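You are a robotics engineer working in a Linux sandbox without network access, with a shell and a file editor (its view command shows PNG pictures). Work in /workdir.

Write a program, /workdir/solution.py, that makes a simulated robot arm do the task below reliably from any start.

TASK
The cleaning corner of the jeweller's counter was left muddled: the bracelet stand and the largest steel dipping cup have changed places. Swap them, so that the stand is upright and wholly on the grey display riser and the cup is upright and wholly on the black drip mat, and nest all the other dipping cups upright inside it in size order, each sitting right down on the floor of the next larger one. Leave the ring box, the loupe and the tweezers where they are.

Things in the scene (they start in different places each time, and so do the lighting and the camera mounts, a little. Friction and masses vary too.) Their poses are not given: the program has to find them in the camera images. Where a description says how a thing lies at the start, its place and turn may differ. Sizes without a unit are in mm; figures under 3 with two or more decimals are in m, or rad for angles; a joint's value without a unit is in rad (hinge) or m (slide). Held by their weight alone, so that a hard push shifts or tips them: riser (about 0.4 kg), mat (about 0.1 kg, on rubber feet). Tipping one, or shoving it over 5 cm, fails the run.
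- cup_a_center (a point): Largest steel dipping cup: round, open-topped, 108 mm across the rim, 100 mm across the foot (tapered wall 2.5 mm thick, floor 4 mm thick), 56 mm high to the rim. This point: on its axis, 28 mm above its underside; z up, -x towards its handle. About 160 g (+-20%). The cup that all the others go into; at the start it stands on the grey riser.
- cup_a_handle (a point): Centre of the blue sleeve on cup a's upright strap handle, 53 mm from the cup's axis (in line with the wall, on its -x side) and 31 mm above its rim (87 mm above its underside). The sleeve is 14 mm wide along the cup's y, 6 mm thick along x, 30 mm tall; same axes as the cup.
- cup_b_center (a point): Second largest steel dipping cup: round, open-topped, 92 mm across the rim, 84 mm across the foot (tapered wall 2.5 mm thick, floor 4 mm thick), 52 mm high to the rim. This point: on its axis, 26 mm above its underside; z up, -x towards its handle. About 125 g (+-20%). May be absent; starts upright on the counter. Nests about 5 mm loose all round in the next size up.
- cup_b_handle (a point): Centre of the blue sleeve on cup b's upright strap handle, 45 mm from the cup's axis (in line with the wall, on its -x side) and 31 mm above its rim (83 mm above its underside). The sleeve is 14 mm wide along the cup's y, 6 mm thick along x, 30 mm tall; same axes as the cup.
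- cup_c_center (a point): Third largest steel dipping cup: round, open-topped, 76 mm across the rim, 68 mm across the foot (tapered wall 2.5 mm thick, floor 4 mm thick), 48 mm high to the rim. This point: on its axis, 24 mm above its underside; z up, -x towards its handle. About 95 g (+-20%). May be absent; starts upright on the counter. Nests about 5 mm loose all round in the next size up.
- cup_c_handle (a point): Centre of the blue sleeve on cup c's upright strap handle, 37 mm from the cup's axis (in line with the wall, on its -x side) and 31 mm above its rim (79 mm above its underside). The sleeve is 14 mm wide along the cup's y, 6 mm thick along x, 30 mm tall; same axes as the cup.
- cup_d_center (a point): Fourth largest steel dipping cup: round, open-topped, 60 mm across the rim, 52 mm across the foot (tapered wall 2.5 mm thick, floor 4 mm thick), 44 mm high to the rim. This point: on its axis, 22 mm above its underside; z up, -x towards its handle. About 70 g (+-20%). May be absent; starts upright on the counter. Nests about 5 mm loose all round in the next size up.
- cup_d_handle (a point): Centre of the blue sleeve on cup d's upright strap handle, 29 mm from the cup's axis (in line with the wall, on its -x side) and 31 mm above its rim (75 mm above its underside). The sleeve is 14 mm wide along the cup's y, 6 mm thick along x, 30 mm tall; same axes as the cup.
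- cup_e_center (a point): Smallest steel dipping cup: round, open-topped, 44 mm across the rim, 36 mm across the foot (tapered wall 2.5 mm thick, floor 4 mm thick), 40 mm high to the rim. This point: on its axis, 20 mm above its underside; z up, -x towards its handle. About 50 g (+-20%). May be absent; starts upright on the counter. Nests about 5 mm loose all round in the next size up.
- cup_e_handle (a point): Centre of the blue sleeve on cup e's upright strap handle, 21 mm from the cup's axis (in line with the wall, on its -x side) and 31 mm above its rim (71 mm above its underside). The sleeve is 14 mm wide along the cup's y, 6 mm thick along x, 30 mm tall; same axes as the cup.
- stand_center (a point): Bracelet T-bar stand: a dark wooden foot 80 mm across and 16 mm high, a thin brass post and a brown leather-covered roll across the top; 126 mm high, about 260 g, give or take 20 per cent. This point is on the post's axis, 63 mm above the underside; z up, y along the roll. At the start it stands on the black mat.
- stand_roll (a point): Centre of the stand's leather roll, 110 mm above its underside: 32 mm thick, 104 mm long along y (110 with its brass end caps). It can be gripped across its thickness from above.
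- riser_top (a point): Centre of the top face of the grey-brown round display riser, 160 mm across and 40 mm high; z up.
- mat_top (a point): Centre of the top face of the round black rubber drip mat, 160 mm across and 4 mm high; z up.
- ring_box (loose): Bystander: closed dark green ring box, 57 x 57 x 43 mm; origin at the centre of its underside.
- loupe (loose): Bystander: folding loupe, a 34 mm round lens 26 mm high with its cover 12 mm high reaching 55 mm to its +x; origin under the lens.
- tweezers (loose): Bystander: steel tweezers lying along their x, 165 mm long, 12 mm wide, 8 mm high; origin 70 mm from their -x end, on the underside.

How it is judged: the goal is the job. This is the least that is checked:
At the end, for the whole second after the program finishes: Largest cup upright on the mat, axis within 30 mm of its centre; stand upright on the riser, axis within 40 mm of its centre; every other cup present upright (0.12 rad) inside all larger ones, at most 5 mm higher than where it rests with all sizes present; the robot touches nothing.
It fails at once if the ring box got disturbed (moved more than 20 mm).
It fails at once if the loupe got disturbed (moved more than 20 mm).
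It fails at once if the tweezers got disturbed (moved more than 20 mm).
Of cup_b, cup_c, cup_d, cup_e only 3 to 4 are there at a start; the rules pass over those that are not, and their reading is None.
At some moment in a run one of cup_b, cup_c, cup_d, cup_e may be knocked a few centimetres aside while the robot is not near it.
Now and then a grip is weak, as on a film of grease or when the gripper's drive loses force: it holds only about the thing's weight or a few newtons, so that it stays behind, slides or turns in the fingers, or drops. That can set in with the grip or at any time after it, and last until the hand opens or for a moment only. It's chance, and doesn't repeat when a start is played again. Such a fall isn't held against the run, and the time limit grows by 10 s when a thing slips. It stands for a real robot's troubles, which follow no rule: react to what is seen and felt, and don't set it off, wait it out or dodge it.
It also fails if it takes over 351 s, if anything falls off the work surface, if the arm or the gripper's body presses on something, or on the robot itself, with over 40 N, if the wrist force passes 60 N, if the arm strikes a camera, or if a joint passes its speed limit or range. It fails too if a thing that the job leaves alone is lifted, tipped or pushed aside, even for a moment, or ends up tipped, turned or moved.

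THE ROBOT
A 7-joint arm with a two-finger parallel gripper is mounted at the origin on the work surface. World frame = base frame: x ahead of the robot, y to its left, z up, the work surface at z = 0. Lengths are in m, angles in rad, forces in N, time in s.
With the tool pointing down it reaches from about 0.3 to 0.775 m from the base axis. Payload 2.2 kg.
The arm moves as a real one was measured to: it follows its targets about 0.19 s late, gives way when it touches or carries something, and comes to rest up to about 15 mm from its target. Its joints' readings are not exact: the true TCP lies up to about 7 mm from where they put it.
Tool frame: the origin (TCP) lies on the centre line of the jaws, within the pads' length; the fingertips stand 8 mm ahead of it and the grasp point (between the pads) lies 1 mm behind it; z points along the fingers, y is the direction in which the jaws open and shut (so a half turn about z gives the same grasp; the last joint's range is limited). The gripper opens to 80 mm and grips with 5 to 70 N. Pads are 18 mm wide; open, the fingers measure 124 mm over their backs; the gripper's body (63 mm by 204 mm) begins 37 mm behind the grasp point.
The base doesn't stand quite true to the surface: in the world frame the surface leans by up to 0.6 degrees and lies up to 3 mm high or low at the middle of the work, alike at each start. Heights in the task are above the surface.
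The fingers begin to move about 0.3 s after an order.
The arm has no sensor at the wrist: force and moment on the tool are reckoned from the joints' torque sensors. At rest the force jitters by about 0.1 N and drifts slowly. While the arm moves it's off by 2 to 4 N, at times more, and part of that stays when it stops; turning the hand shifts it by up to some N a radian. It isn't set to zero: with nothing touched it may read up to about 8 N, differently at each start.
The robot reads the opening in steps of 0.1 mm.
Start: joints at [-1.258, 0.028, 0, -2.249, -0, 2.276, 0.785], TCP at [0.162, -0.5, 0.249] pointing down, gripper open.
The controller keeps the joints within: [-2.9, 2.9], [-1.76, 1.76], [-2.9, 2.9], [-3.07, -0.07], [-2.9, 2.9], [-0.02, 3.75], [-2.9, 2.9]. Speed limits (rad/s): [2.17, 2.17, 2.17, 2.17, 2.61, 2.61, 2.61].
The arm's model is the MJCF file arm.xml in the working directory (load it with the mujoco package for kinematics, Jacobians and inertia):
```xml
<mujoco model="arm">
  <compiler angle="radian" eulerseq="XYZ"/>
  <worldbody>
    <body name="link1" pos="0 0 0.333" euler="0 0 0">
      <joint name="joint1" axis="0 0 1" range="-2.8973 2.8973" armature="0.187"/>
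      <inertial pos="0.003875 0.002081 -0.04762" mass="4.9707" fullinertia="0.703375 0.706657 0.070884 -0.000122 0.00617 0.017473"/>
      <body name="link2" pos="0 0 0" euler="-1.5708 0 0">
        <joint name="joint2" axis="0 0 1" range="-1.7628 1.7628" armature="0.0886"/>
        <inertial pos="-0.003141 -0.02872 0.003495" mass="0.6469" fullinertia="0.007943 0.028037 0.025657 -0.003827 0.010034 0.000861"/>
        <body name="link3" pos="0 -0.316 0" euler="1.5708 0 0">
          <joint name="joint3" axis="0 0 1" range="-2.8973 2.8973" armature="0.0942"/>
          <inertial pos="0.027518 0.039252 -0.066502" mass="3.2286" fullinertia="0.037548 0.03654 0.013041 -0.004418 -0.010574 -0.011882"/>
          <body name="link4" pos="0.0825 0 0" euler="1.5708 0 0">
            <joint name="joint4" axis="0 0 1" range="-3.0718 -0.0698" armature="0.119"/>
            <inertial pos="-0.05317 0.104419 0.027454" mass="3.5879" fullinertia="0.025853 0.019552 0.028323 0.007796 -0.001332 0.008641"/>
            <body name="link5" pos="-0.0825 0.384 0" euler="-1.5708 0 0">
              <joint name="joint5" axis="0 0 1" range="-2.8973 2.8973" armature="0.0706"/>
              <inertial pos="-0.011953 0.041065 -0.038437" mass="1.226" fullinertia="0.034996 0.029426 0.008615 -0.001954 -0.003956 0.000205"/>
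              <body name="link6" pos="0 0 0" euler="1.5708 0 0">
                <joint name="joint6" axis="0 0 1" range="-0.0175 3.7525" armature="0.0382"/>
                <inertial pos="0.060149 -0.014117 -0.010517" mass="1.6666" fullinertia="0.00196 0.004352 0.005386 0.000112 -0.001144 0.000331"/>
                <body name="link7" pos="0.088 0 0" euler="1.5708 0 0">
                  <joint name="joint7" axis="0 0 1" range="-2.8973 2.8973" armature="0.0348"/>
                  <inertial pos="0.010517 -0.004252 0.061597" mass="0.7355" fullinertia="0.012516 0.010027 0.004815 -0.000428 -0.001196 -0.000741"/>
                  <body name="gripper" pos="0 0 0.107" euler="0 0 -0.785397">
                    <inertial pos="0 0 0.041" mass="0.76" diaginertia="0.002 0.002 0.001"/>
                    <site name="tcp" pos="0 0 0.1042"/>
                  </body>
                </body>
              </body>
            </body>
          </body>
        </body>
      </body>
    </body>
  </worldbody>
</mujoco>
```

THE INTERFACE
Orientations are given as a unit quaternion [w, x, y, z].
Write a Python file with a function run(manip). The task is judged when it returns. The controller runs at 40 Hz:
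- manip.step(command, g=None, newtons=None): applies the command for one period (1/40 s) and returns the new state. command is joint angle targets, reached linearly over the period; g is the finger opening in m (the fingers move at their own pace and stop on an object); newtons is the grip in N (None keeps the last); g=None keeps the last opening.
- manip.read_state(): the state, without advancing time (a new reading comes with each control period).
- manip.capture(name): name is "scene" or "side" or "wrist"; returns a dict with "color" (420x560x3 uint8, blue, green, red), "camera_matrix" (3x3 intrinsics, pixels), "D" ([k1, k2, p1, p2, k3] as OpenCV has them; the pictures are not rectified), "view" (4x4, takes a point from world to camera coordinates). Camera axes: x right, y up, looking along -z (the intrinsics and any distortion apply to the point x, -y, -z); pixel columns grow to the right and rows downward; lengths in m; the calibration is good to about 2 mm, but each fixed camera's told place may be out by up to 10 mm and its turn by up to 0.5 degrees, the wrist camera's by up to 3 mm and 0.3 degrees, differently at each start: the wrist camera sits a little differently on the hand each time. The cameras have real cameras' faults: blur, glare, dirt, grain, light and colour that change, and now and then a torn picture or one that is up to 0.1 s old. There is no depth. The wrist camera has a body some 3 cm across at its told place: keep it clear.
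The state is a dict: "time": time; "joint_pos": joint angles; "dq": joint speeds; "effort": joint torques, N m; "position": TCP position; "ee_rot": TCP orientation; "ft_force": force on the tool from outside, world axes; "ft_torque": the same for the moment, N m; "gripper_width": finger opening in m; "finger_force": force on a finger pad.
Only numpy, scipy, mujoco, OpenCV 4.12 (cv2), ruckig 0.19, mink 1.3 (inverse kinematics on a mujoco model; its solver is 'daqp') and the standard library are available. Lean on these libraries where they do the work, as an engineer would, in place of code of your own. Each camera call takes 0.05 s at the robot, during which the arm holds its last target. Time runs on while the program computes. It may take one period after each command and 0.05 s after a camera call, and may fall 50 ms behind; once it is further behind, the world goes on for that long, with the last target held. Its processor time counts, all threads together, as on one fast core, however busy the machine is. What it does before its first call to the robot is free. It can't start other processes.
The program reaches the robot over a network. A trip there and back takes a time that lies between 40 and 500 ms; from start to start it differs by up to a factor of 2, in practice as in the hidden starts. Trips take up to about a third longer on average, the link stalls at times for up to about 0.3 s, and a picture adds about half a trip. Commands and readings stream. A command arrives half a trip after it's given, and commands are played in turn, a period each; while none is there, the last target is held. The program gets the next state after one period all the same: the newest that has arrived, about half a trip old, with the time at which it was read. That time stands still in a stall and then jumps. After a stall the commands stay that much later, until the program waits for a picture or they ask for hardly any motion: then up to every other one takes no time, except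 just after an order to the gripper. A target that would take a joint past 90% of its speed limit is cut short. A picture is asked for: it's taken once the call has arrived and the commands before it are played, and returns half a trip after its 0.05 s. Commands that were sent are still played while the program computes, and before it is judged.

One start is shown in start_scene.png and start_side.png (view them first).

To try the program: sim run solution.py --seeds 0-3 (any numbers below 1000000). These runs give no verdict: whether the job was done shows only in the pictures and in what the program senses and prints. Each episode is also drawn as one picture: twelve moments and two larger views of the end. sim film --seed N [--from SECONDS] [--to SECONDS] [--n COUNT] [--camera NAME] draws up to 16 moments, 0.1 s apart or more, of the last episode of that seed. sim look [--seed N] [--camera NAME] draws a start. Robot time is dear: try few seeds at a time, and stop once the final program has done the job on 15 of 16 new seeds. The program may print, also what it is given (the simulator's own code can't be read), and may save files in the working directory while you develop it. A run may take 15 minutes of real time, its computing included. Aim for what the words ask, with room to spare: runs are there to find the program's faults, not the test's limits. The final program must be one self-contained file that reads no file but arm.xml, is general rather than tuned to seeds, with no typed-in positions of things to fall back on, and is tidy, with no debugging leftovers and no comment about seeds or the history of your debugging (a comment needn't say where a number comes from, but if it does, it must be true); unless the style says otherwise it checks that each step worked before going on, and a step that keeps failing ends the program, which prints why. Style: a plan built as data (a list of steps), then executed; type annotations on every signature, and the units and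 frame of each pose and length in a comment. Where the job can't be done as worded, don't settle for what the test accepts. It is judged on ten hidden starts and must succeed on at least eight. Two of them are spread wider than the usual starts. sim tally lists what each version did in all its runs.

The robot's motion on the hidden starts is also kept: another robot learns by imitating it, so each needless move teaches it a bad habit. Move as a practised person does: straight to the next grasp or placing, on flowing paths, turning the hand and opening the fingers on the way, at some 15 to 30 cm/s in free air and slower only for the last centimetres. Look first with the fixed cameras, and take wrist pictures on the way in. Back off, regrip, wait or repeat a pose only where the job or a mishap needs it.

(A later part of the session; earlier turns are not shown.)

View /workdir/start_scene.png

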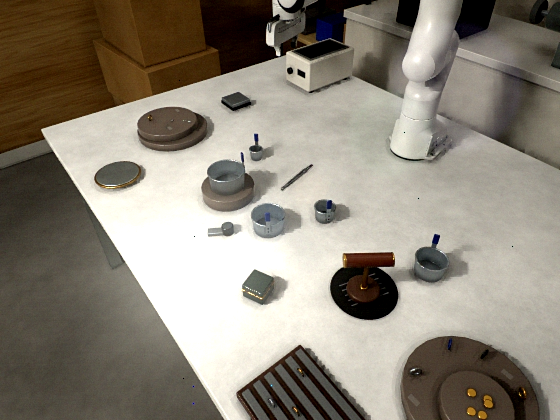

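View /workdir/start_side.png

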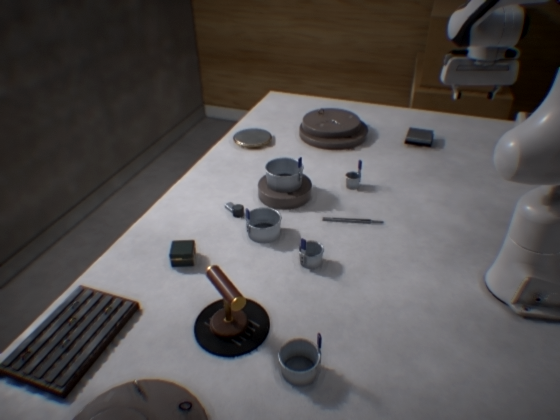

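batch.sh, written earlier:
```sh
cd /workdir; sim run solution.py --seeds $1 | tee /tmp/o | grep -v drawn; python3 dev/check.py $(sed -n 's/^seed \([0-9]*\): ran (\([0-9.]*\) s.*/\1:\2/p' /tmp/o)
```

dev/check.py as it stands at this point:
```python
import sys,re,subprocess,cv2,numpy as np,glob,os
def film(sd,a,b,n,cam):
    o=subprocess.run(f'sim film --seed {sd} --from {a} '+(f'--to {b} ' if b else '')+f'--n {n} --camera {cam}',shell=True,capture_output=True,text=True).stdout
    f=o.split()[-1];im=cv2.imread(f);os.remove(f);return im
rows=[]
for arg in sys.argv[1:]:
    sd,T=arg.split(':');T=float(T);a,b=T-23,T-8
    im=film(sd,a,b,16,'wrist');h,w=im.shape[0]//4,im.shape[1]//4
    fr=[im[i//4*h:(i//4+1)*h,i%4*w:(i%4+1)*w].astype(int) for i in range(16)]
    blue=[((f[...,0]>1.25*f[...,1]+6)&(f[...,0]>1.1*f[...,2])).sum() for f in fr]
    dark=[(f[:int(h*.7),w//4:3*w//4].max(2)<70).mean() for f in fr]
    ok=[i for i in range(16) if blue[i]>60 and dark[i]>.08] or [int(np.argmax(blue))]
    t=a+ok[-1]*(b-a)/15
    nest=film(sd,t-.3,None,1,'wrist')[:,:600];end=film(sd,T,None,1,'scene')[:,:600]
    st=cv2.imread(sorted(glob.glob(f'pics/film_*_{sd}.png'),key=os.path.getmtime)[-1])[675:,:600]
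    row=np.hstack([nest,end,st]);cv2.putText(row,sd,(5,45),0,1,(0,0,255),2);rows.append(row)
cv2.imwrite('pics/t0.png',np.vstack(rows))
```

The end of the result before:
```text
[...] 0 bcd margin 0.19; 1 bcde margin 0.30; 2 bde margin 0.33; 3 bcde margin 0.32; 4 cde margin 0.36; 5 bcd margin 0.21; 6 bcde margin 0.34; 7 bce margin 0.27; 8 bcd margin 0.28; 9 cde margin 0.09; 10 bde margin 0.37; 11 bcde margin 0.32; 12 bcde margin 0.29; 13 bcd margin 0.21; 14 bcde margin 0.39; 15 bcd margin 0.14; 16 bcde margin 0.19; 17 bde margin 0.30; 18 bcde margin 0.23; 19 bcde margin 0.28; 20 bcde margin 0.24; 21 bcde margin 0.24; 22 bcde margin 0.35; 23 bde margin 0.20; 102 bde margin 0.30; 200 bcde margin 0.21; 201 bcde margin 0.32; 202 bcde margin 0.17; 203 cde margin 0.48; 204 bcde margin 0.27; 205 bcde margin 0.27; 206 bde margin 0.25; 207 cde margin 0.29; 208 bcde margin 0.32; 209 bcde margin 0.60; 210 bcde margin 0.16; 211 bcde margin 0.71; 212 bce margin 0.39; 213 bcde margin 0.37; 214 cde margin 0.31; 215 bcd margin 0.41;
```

```bash
cd /workdir; md5sum solution.py; sed -i 's/ok=\[i for i in range(16) if blue\[i\]>60/ok=[i for i in range(16) if blue[i]>max(60,0.25*np.median(sorted(blue)[-8:]))/' dev/check.py; echo 'sim tally | tail -1' >> dev/batch.sh; bash dev/batch.sh 102,203,128,129
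```

View /workdir/pics/t0.png

```text
b7c229bb9ca0d1aeaa80b2aa03b5d281  solution.py
seed 102: ran (71.29 s, 2.17 s of it while the program computed)
  peaks (forces smoothed over 0.04 s; joint_speed as a share of its limit): {'wrist_N': 8.92, 'joint_speed': 0.57}
  printed:
    Done.
seed 203: ran (71.43 s, 2.06 s of it while the program computed)
  peaks (forces smoothed over 0.04 s; joint_speed as a share of its limit): {'wrist_N': 10.3, 'joint_speed': 0.5}
  printed:
    Done.
seed 128: ran (67.28 s, 2.02 s of it while the program computed)
  peaks (forces smoothed over 0.04 s; joint_speed as a share of its limit): {'wrist_N': 4.97, 'joint_speed': 0.56}
  printed:
    Done.
seed 129: ran (78.56 s, 2.35 s of it while the program computed)
  peaks (forces smoothed over 0.04 s; joint_speed as a share of its limit): {'wrist_N': 4.15, 'joint_speed': 0.6}
  printed:
    stand to counter: the grip on the stand went weak.
    Done.
4 run
version 17, solution.py as it stands: 4 runs, on seeds 102,128-129,203; peak wrist force 10 N, highest fall 0 mm, largest shift of a thing to be left alone 0 mm
```

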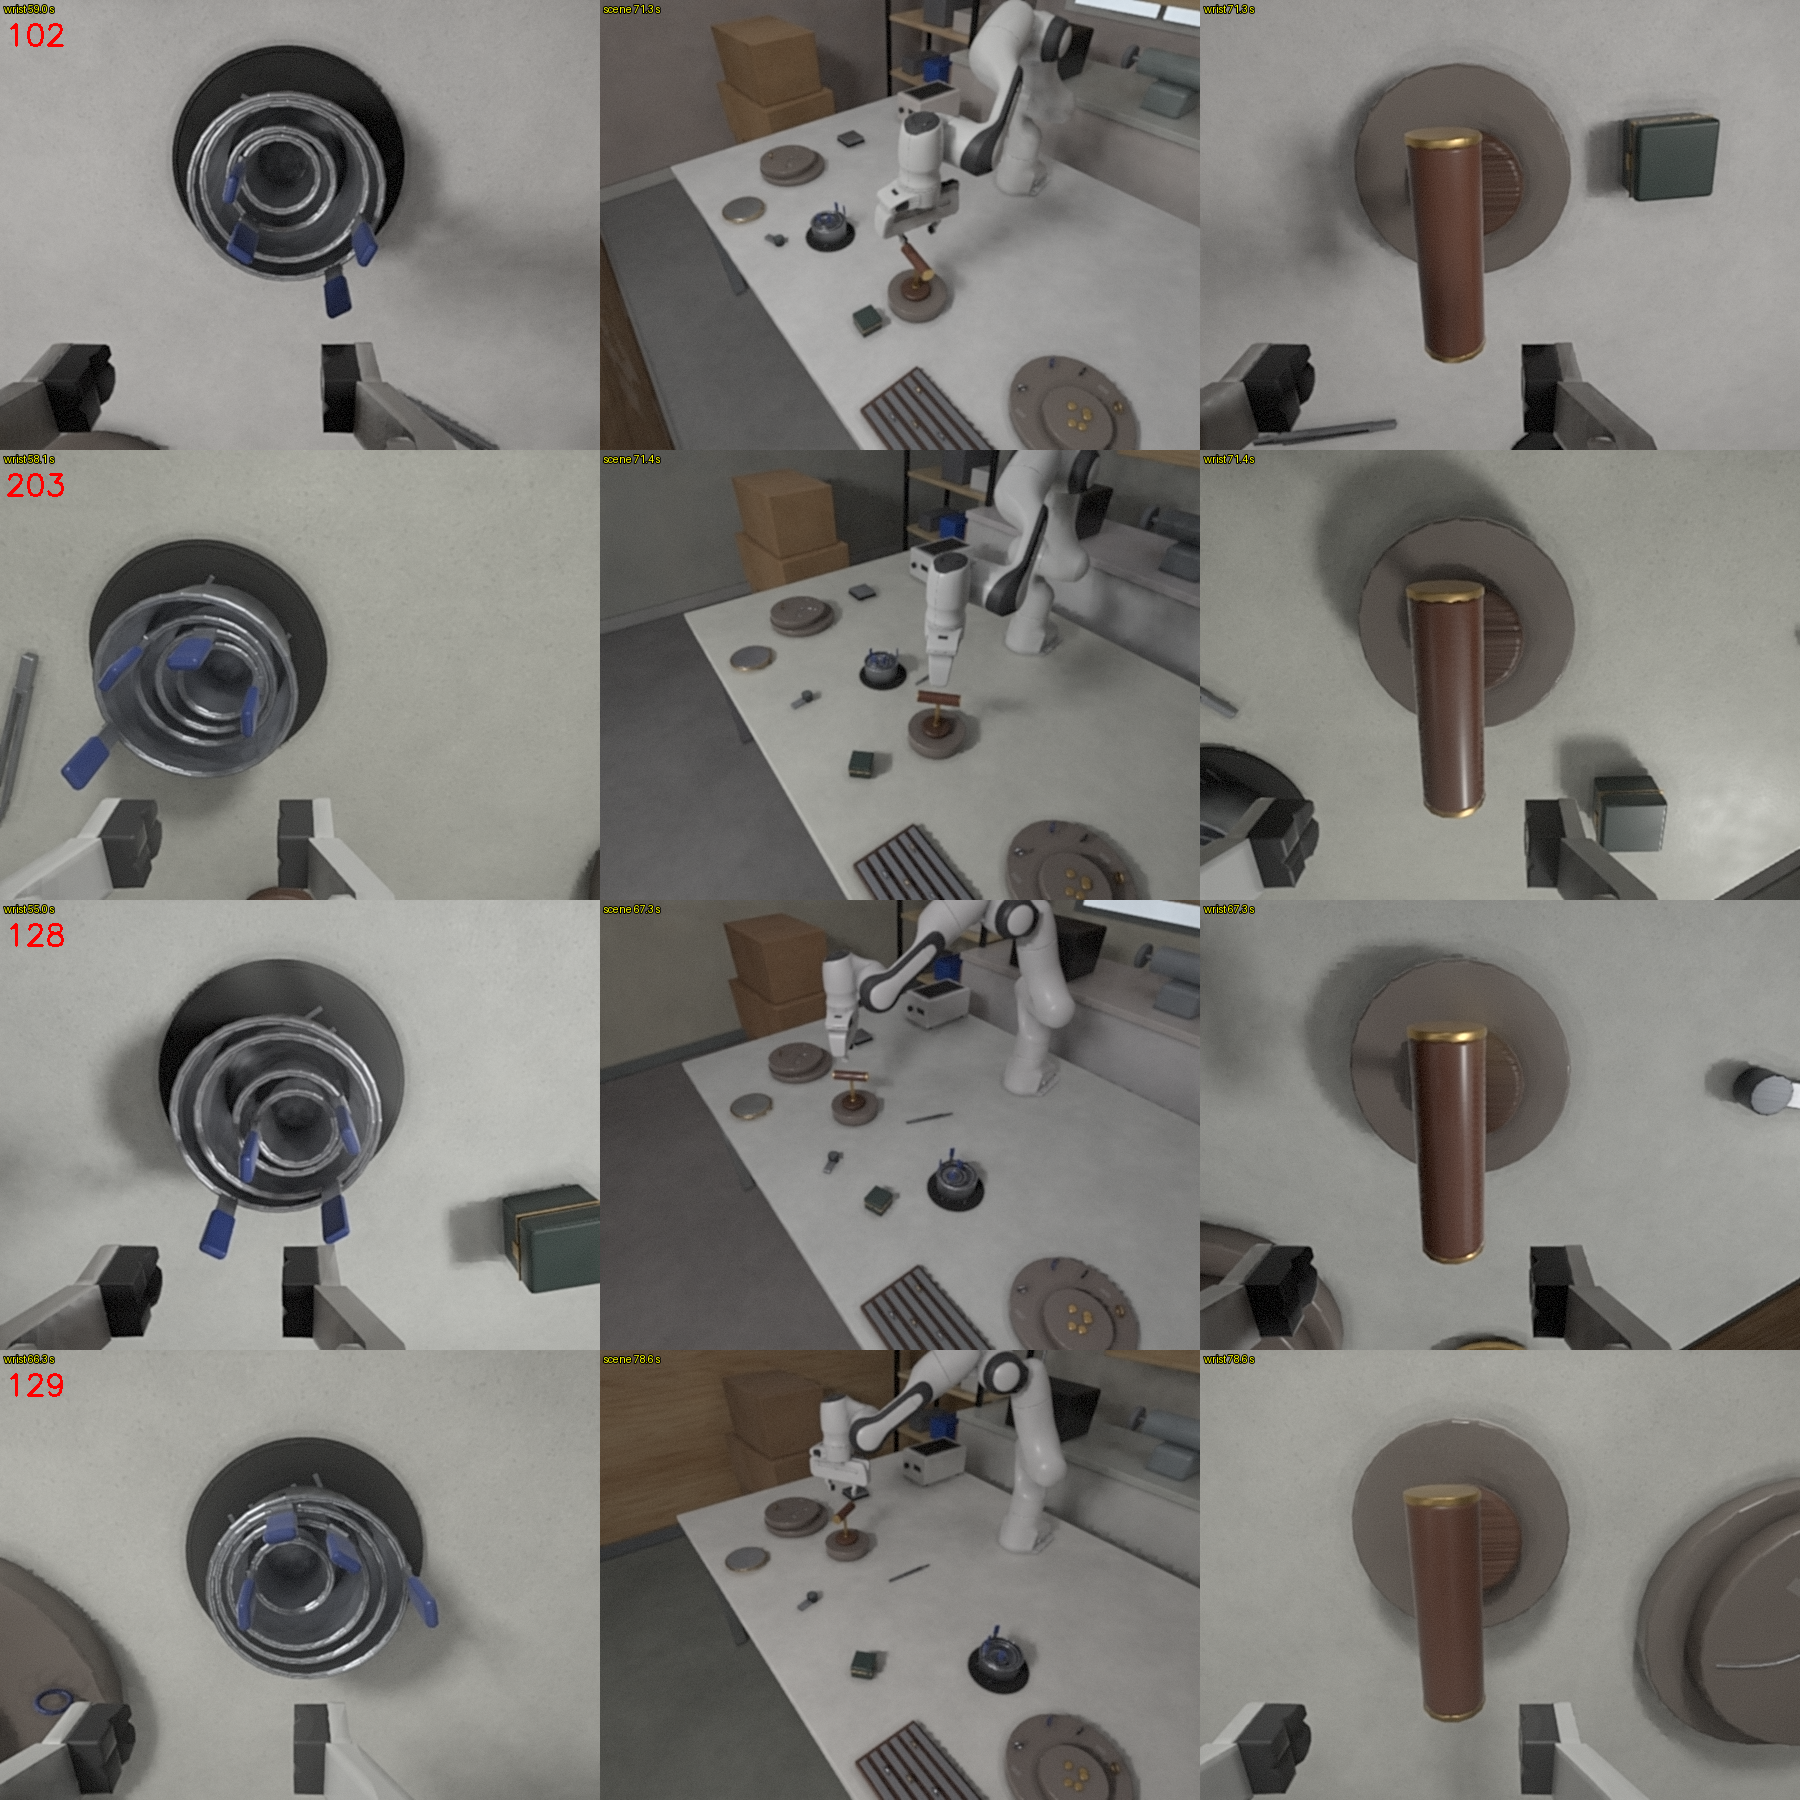

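```bash
cd /workdir; bash dev/batch.sh 130-134
```

View /workdir/pics/t0.png

```text
seed 130: ran (91.32 s, 2.27 s of it while the program computed)
  peaks (forces smoothed over 0.04 s; joint_speed as a share of its limit): {'wrist_N': 5.22, 'joint_speed': 0.57}
  printed:
    cup b to cup a: the grip on the cup b went weak.
    Done.
seed 131: ran (77.98 s, 2.23 s of it while the program computed)
  peaks (forces smoothed over 0.04 s; joint_speed as a share of its limit): {'wrist_N': 7.96, 'joint_speed': 0.47}
  printed:
    Done.
seed 132: ran (75.35 s, 2.03 s of it while the program computed)
  peaks (forces smoothed over 0.04 s; joint_speed as a share of its limit): {'wrist_N': 4.1, 'joint_speed': 0.5}
  printed:
    Done.
seed 133: ran (69.68 s, 2.08 s of it while the program computed)
  peaks (forces smoothed over 0.04 s; joint_speed as a share of its limit): {'wrist_N': 6.93, 'joint_speed': 0.58}
  printed:
    Done.
seed 134: ran (68.39 s, 1.97 s of it while the program computed)
  peaks (forces smoothed over 0.04 s; joint_speed as a share of its limit): {'wrist_N': 8.16, 'joint_speed': 0.49}
  printed:
    Done.
5 run
version 17, solution.py as it stands: 9 runs, on seeds 102,128-134,203; peak wrist force 10 N, highest fall 0 mm, largest shift of a thing to be left alone 0 mm
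```

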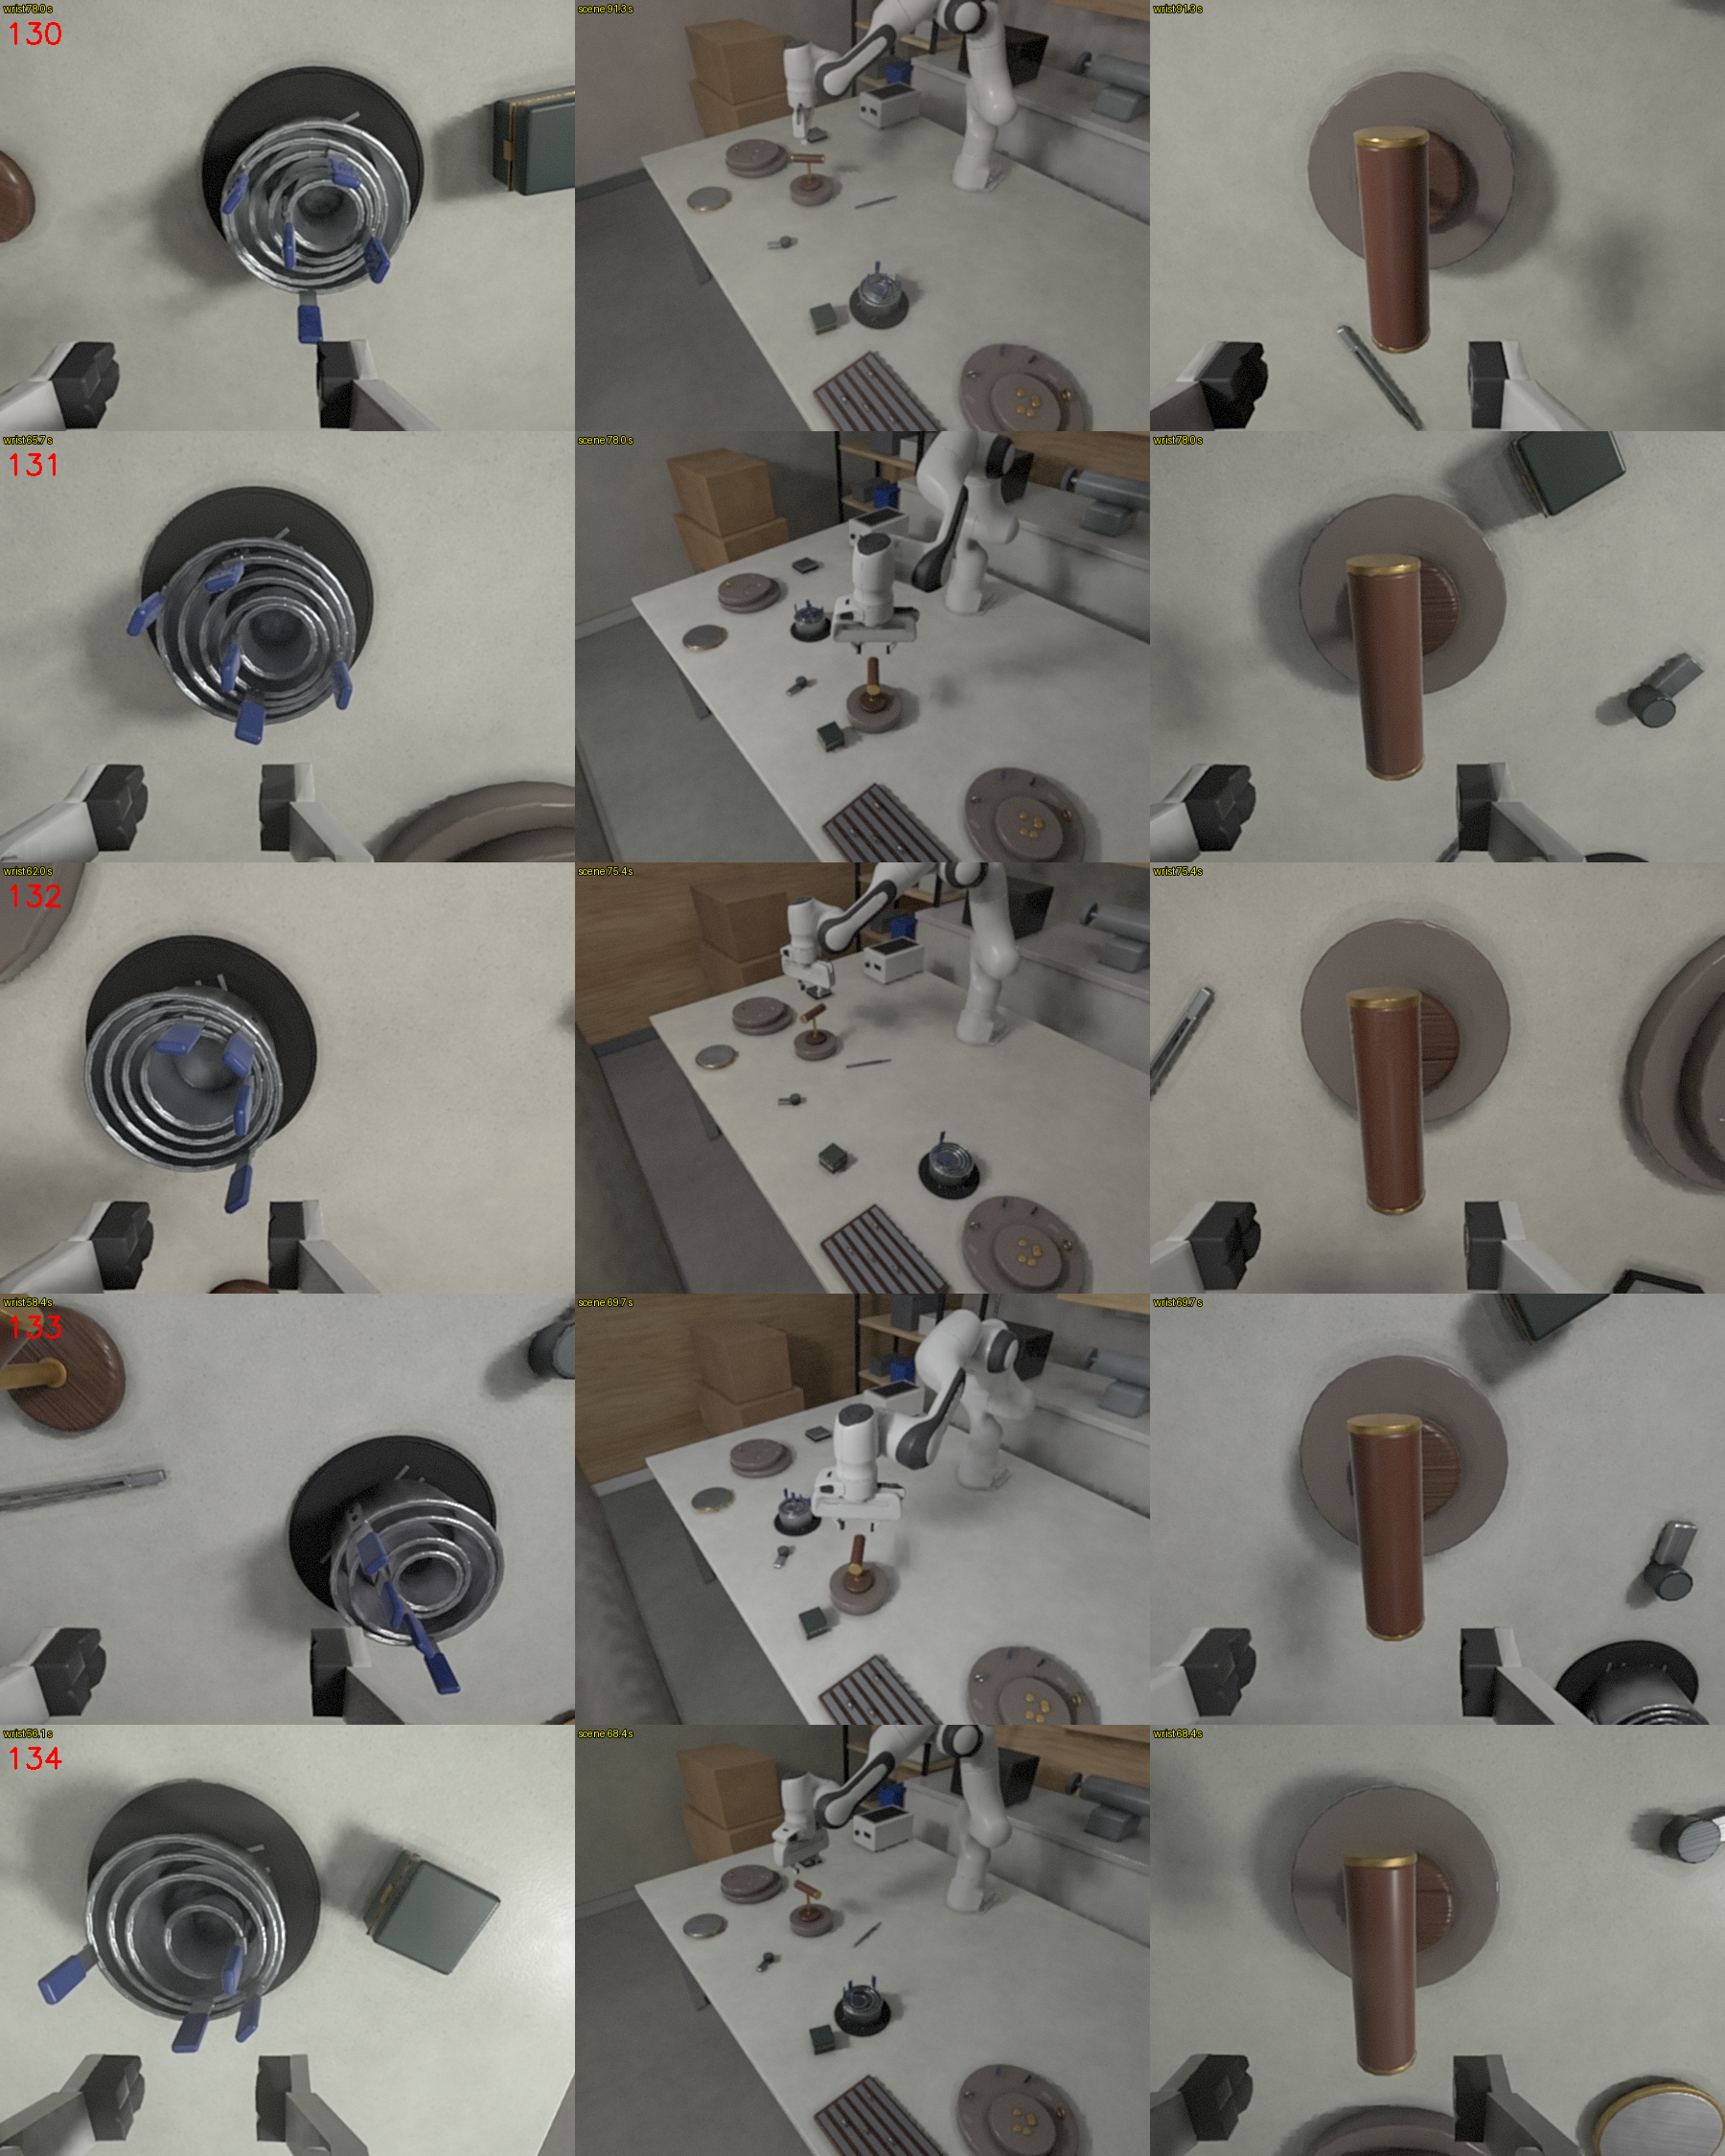

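```bash
cd /workdir; bash dev/batch.sh 135-139
```

View /workdir/pics/t0.png

```text
seed 135: ran (68.71 s, 2.01 s of it while the program computed)
  peaks (forces smoothed over 0.04 s; joint_speed as a share of its limit): {'wrist_N': 8.84, 'joint_speed': 0.5}
  printed:
    Done.
seed 136: ran (69.88 s, 2.03 s of it while the program computed)
  peaks (forces smoothed over 0.04 s; joint_speed as a share of its limit): {'wrist_N': 6.71, 'joint_speed': 0.52}
  printed:
    Done.
seed 137: ran (78.83 s, 3.08 s of it while the program computed)
  peaks (forces smoothed over 0.04 s; joint_speed as a share of its limit): {'wrist_N': 7.9, 'joint_speed': 0.51}
  printed:
    Done.
seed 138: ran (78.26 s, 2.99 s of it while the program computed)
  peaks (forces smoothed over 0.04 s; joint_speed as a share of its limit): {'wrist_N': 6.75, 'joint_speed': 0.57}
  printed:
    cup e to cup a: the fingers did not close on the cup e.
    Done.
seed 139: ran (77.03 s, 1.96 s of it while the program computed)
  peaks (forces smoothed over 0.04 s; joint_speed as a share of its limit): {'wrist_N': 7.59, 'joint_speed': 0.56}
  printed:
    Done.
5 run
version 17, solution.py as it stands: 14 runs, on seeds 102,128-139,203; peak wrist force 10 N, highest fall 0 mm, largest shift of a thing to be left alone 0 mm
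```

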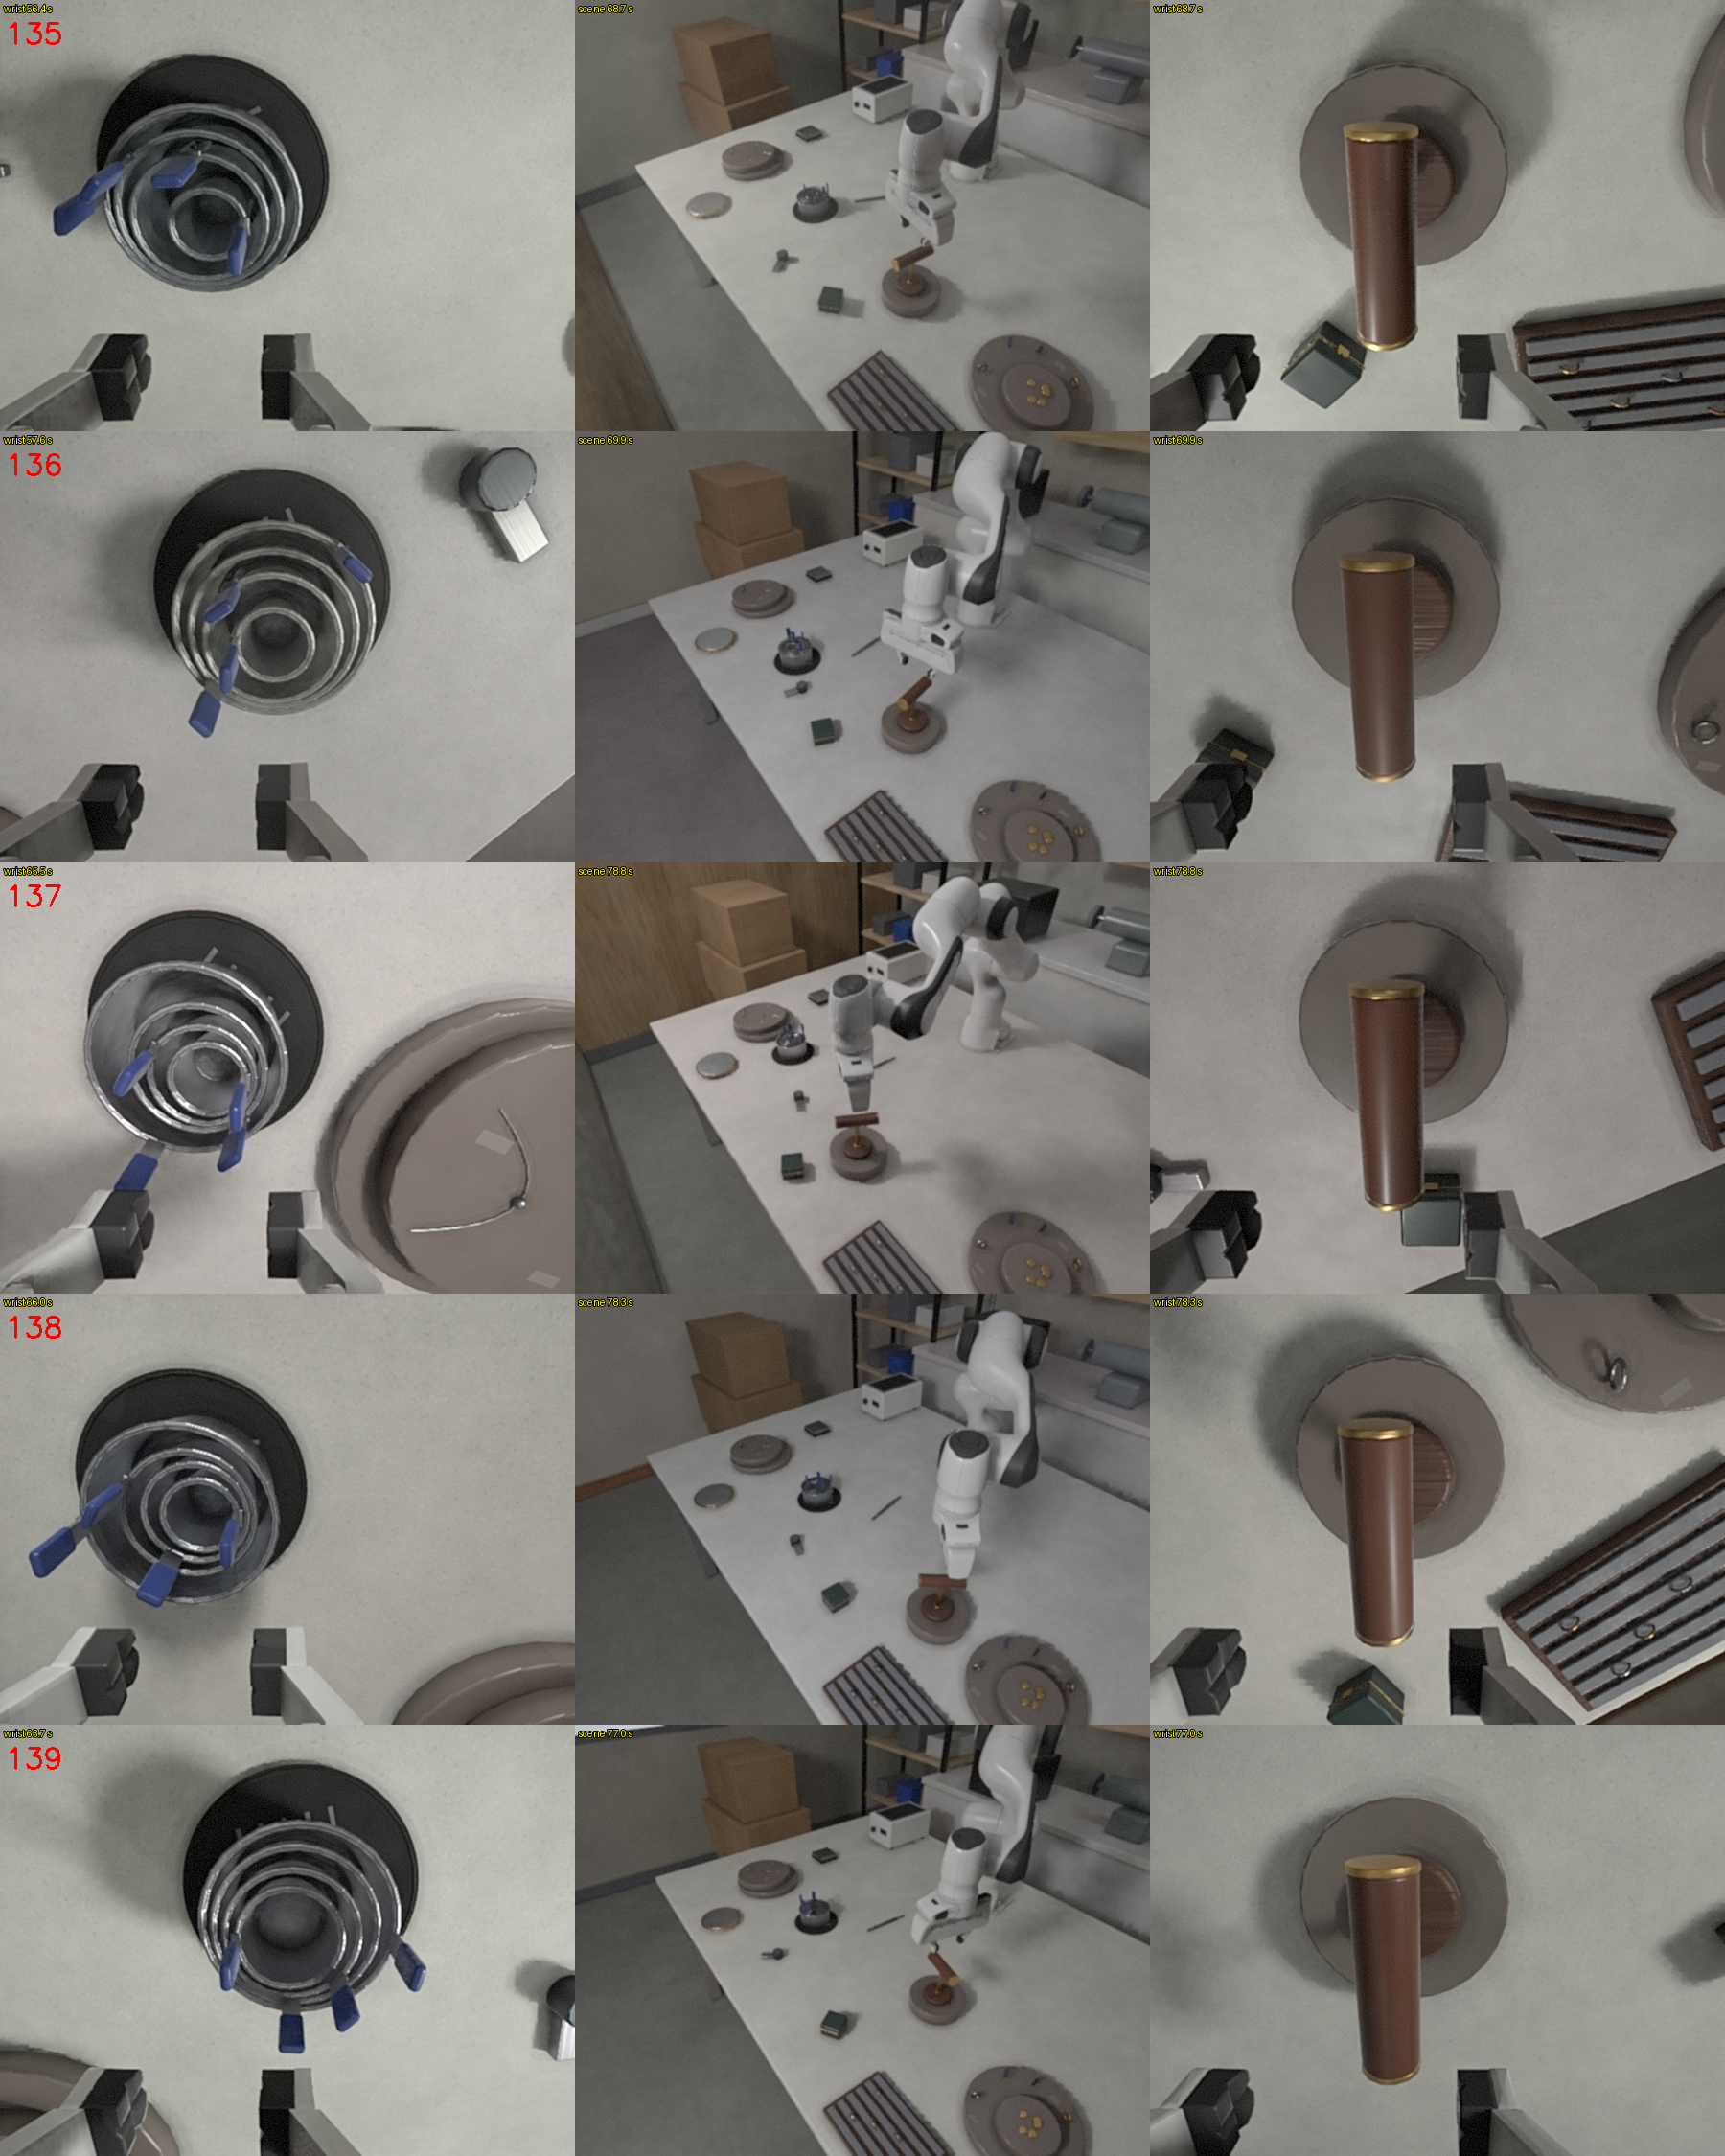

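```bash
cd /workdir; md5sum solution.py; sim tally | tail -1; sim film --seed 138 --from 48 --to 60 --n 16 --camera wrist; cp $(ls -t pics/part_*_138.png | head -1) pics/t1.png; bash dev/batch.sh 140-143
```

View /workdir/pics/t0.png

View /workdir/pics/t1.png

```text
b7c229bb9ca0d1aeaa80b2aa03b5d281  solution.py
version 17, solution.py as it stands: 14 runs, on seeds 102,128-139,203; peak wrist force 10 N, highest fall 0 mm, largest shift of a thing to be left alone 0 mm
picture: /workdir/pics/part_9_138.png
seed 140: ran (89.87 s, 2.36 s of it while the program computed)
  peaks (forces smoothed over 0.04 s; joint_speed as a share of its limit): {'wrist_N': 6.87, 'joint_speed': 0.52}
  printed:
    cup b to cup a: the grip on the cup b went weak.
    cup e to cup a: the grip on the cup e went weak.
    Done.
seed 141: ran (77.63 s, 2.12 s of it while the program computed)
  peaks (forces smoothed over 0.04 s; joint_speed as a share of its limit): {'wrist_N': 5.8, 'joint_speed': 0.55}
  printed:
    cup a to mat: the grip on the cup a went weak.
    cup d to cup a: the grip on the cup d went weak.
    Done.
seed 142: ran (67.52 s, 2.09 s of it while the program computed)
  peaks (forces smoothed over 0.04 s; joint_speed as a share of its limit): {'wrist_N': 6.51, 'joint_speed': 0.57}
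  printed:
    Done.
seed 143: ran (80.23 s, 1.86 s of it while the program computed)
  peaks (forces smoothed over 0.04 s; joint_speed as a share of its limit): {'wrist_N': 6.65, 'joint_speed': 0.57}
  printed:
    cup d to cup a: the grip on the cup d went weak.
    cup d to cup a: the grip on the cup d went weak.
    cup e to cup a: the grip on the cup e went weak.
    Done.
4 run
version 17, solution.py as it stands: 18 runs, on seeds 102,128-143,203; peak wrist force 10 N, highest fall 0 mm, largest shift of a thing to be left alone 0 mm
```

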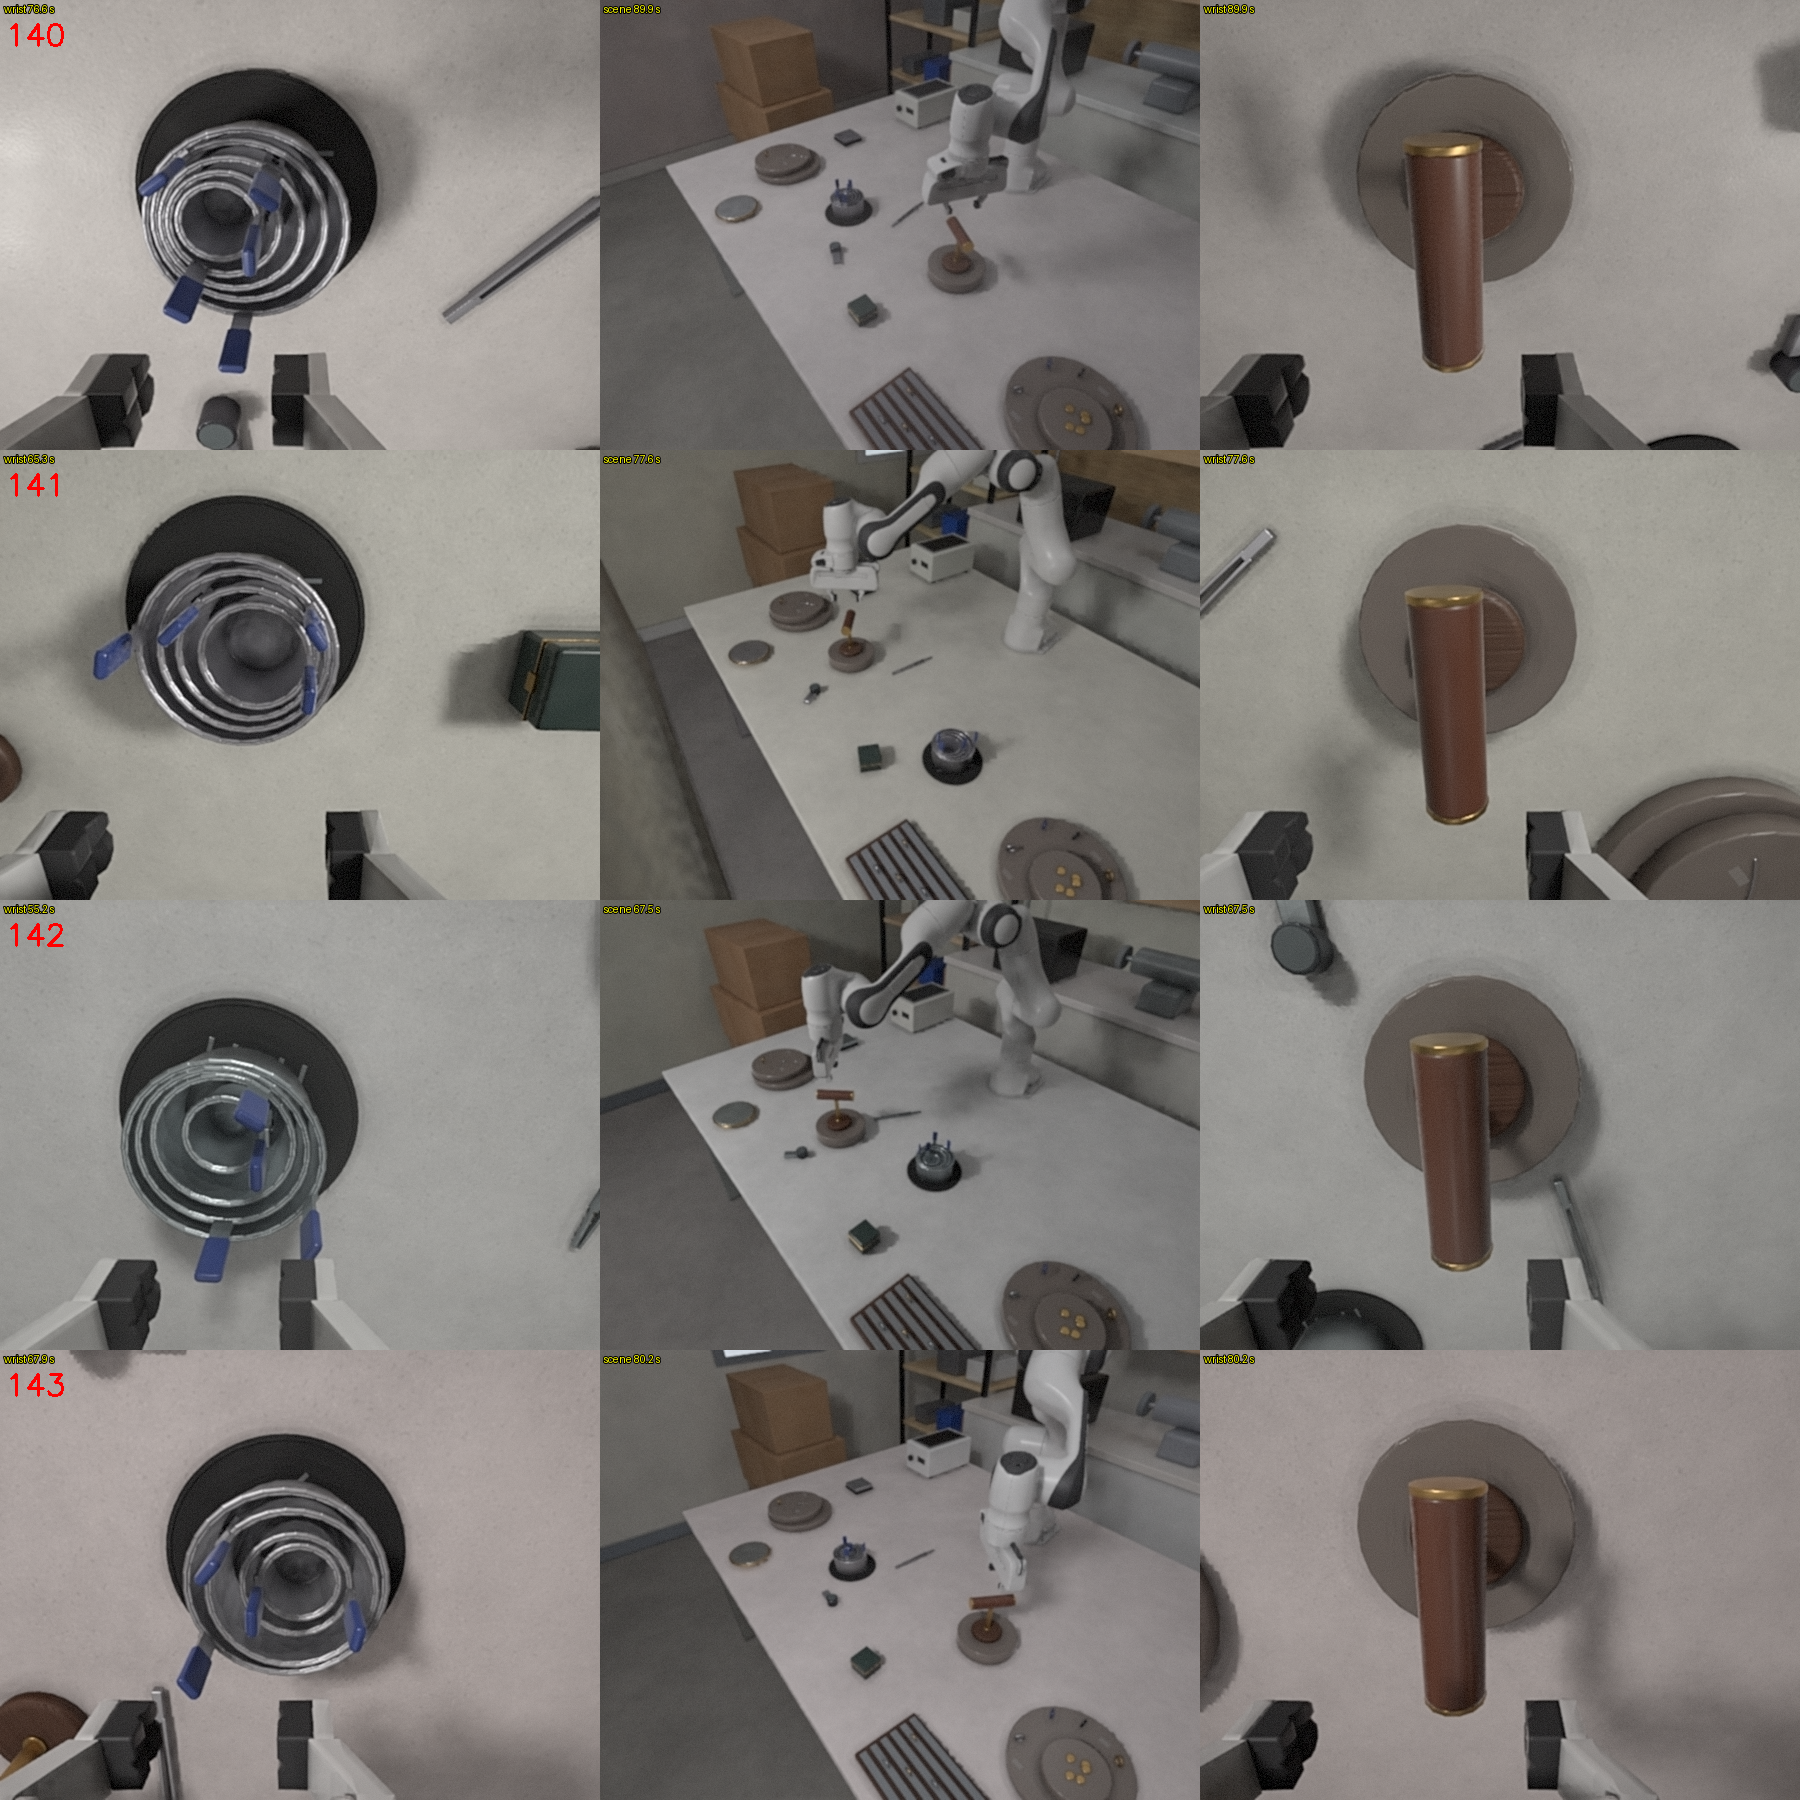

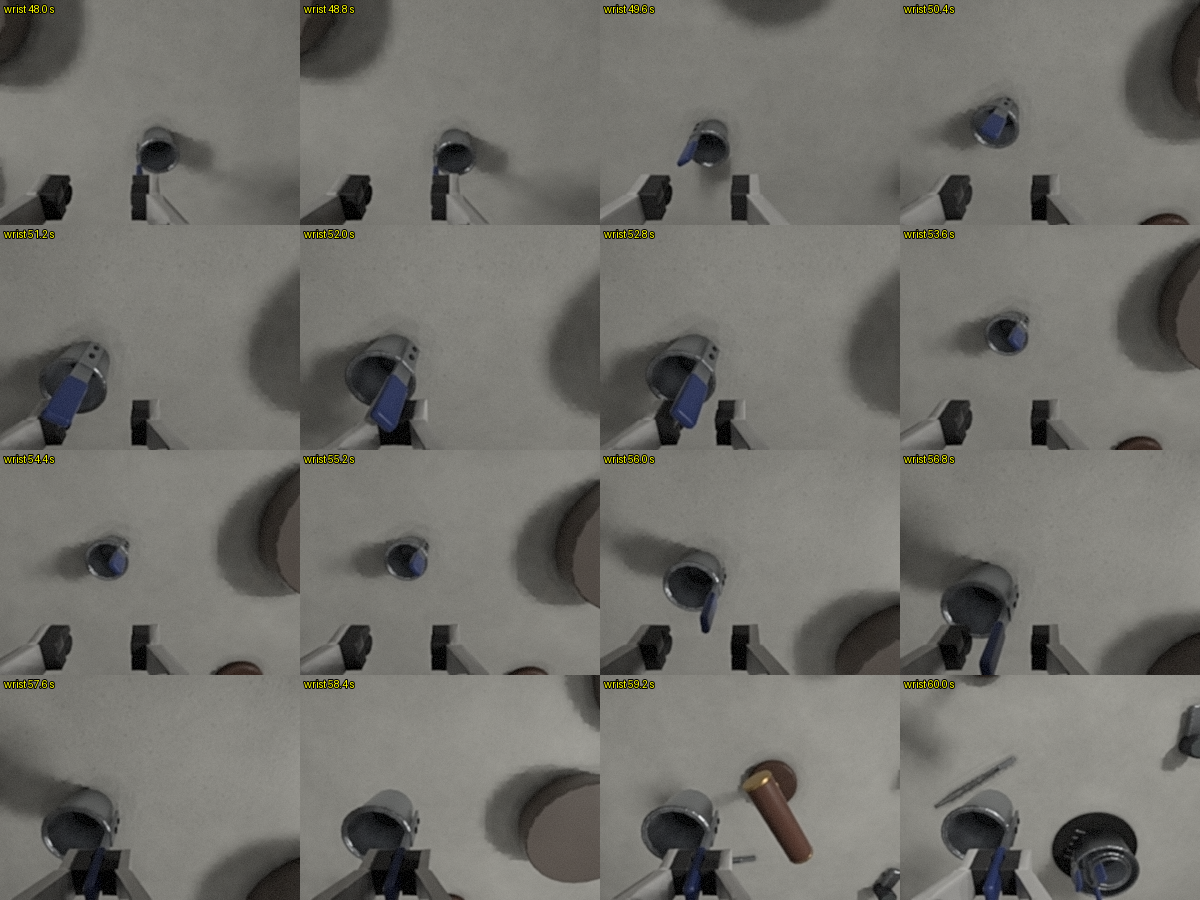

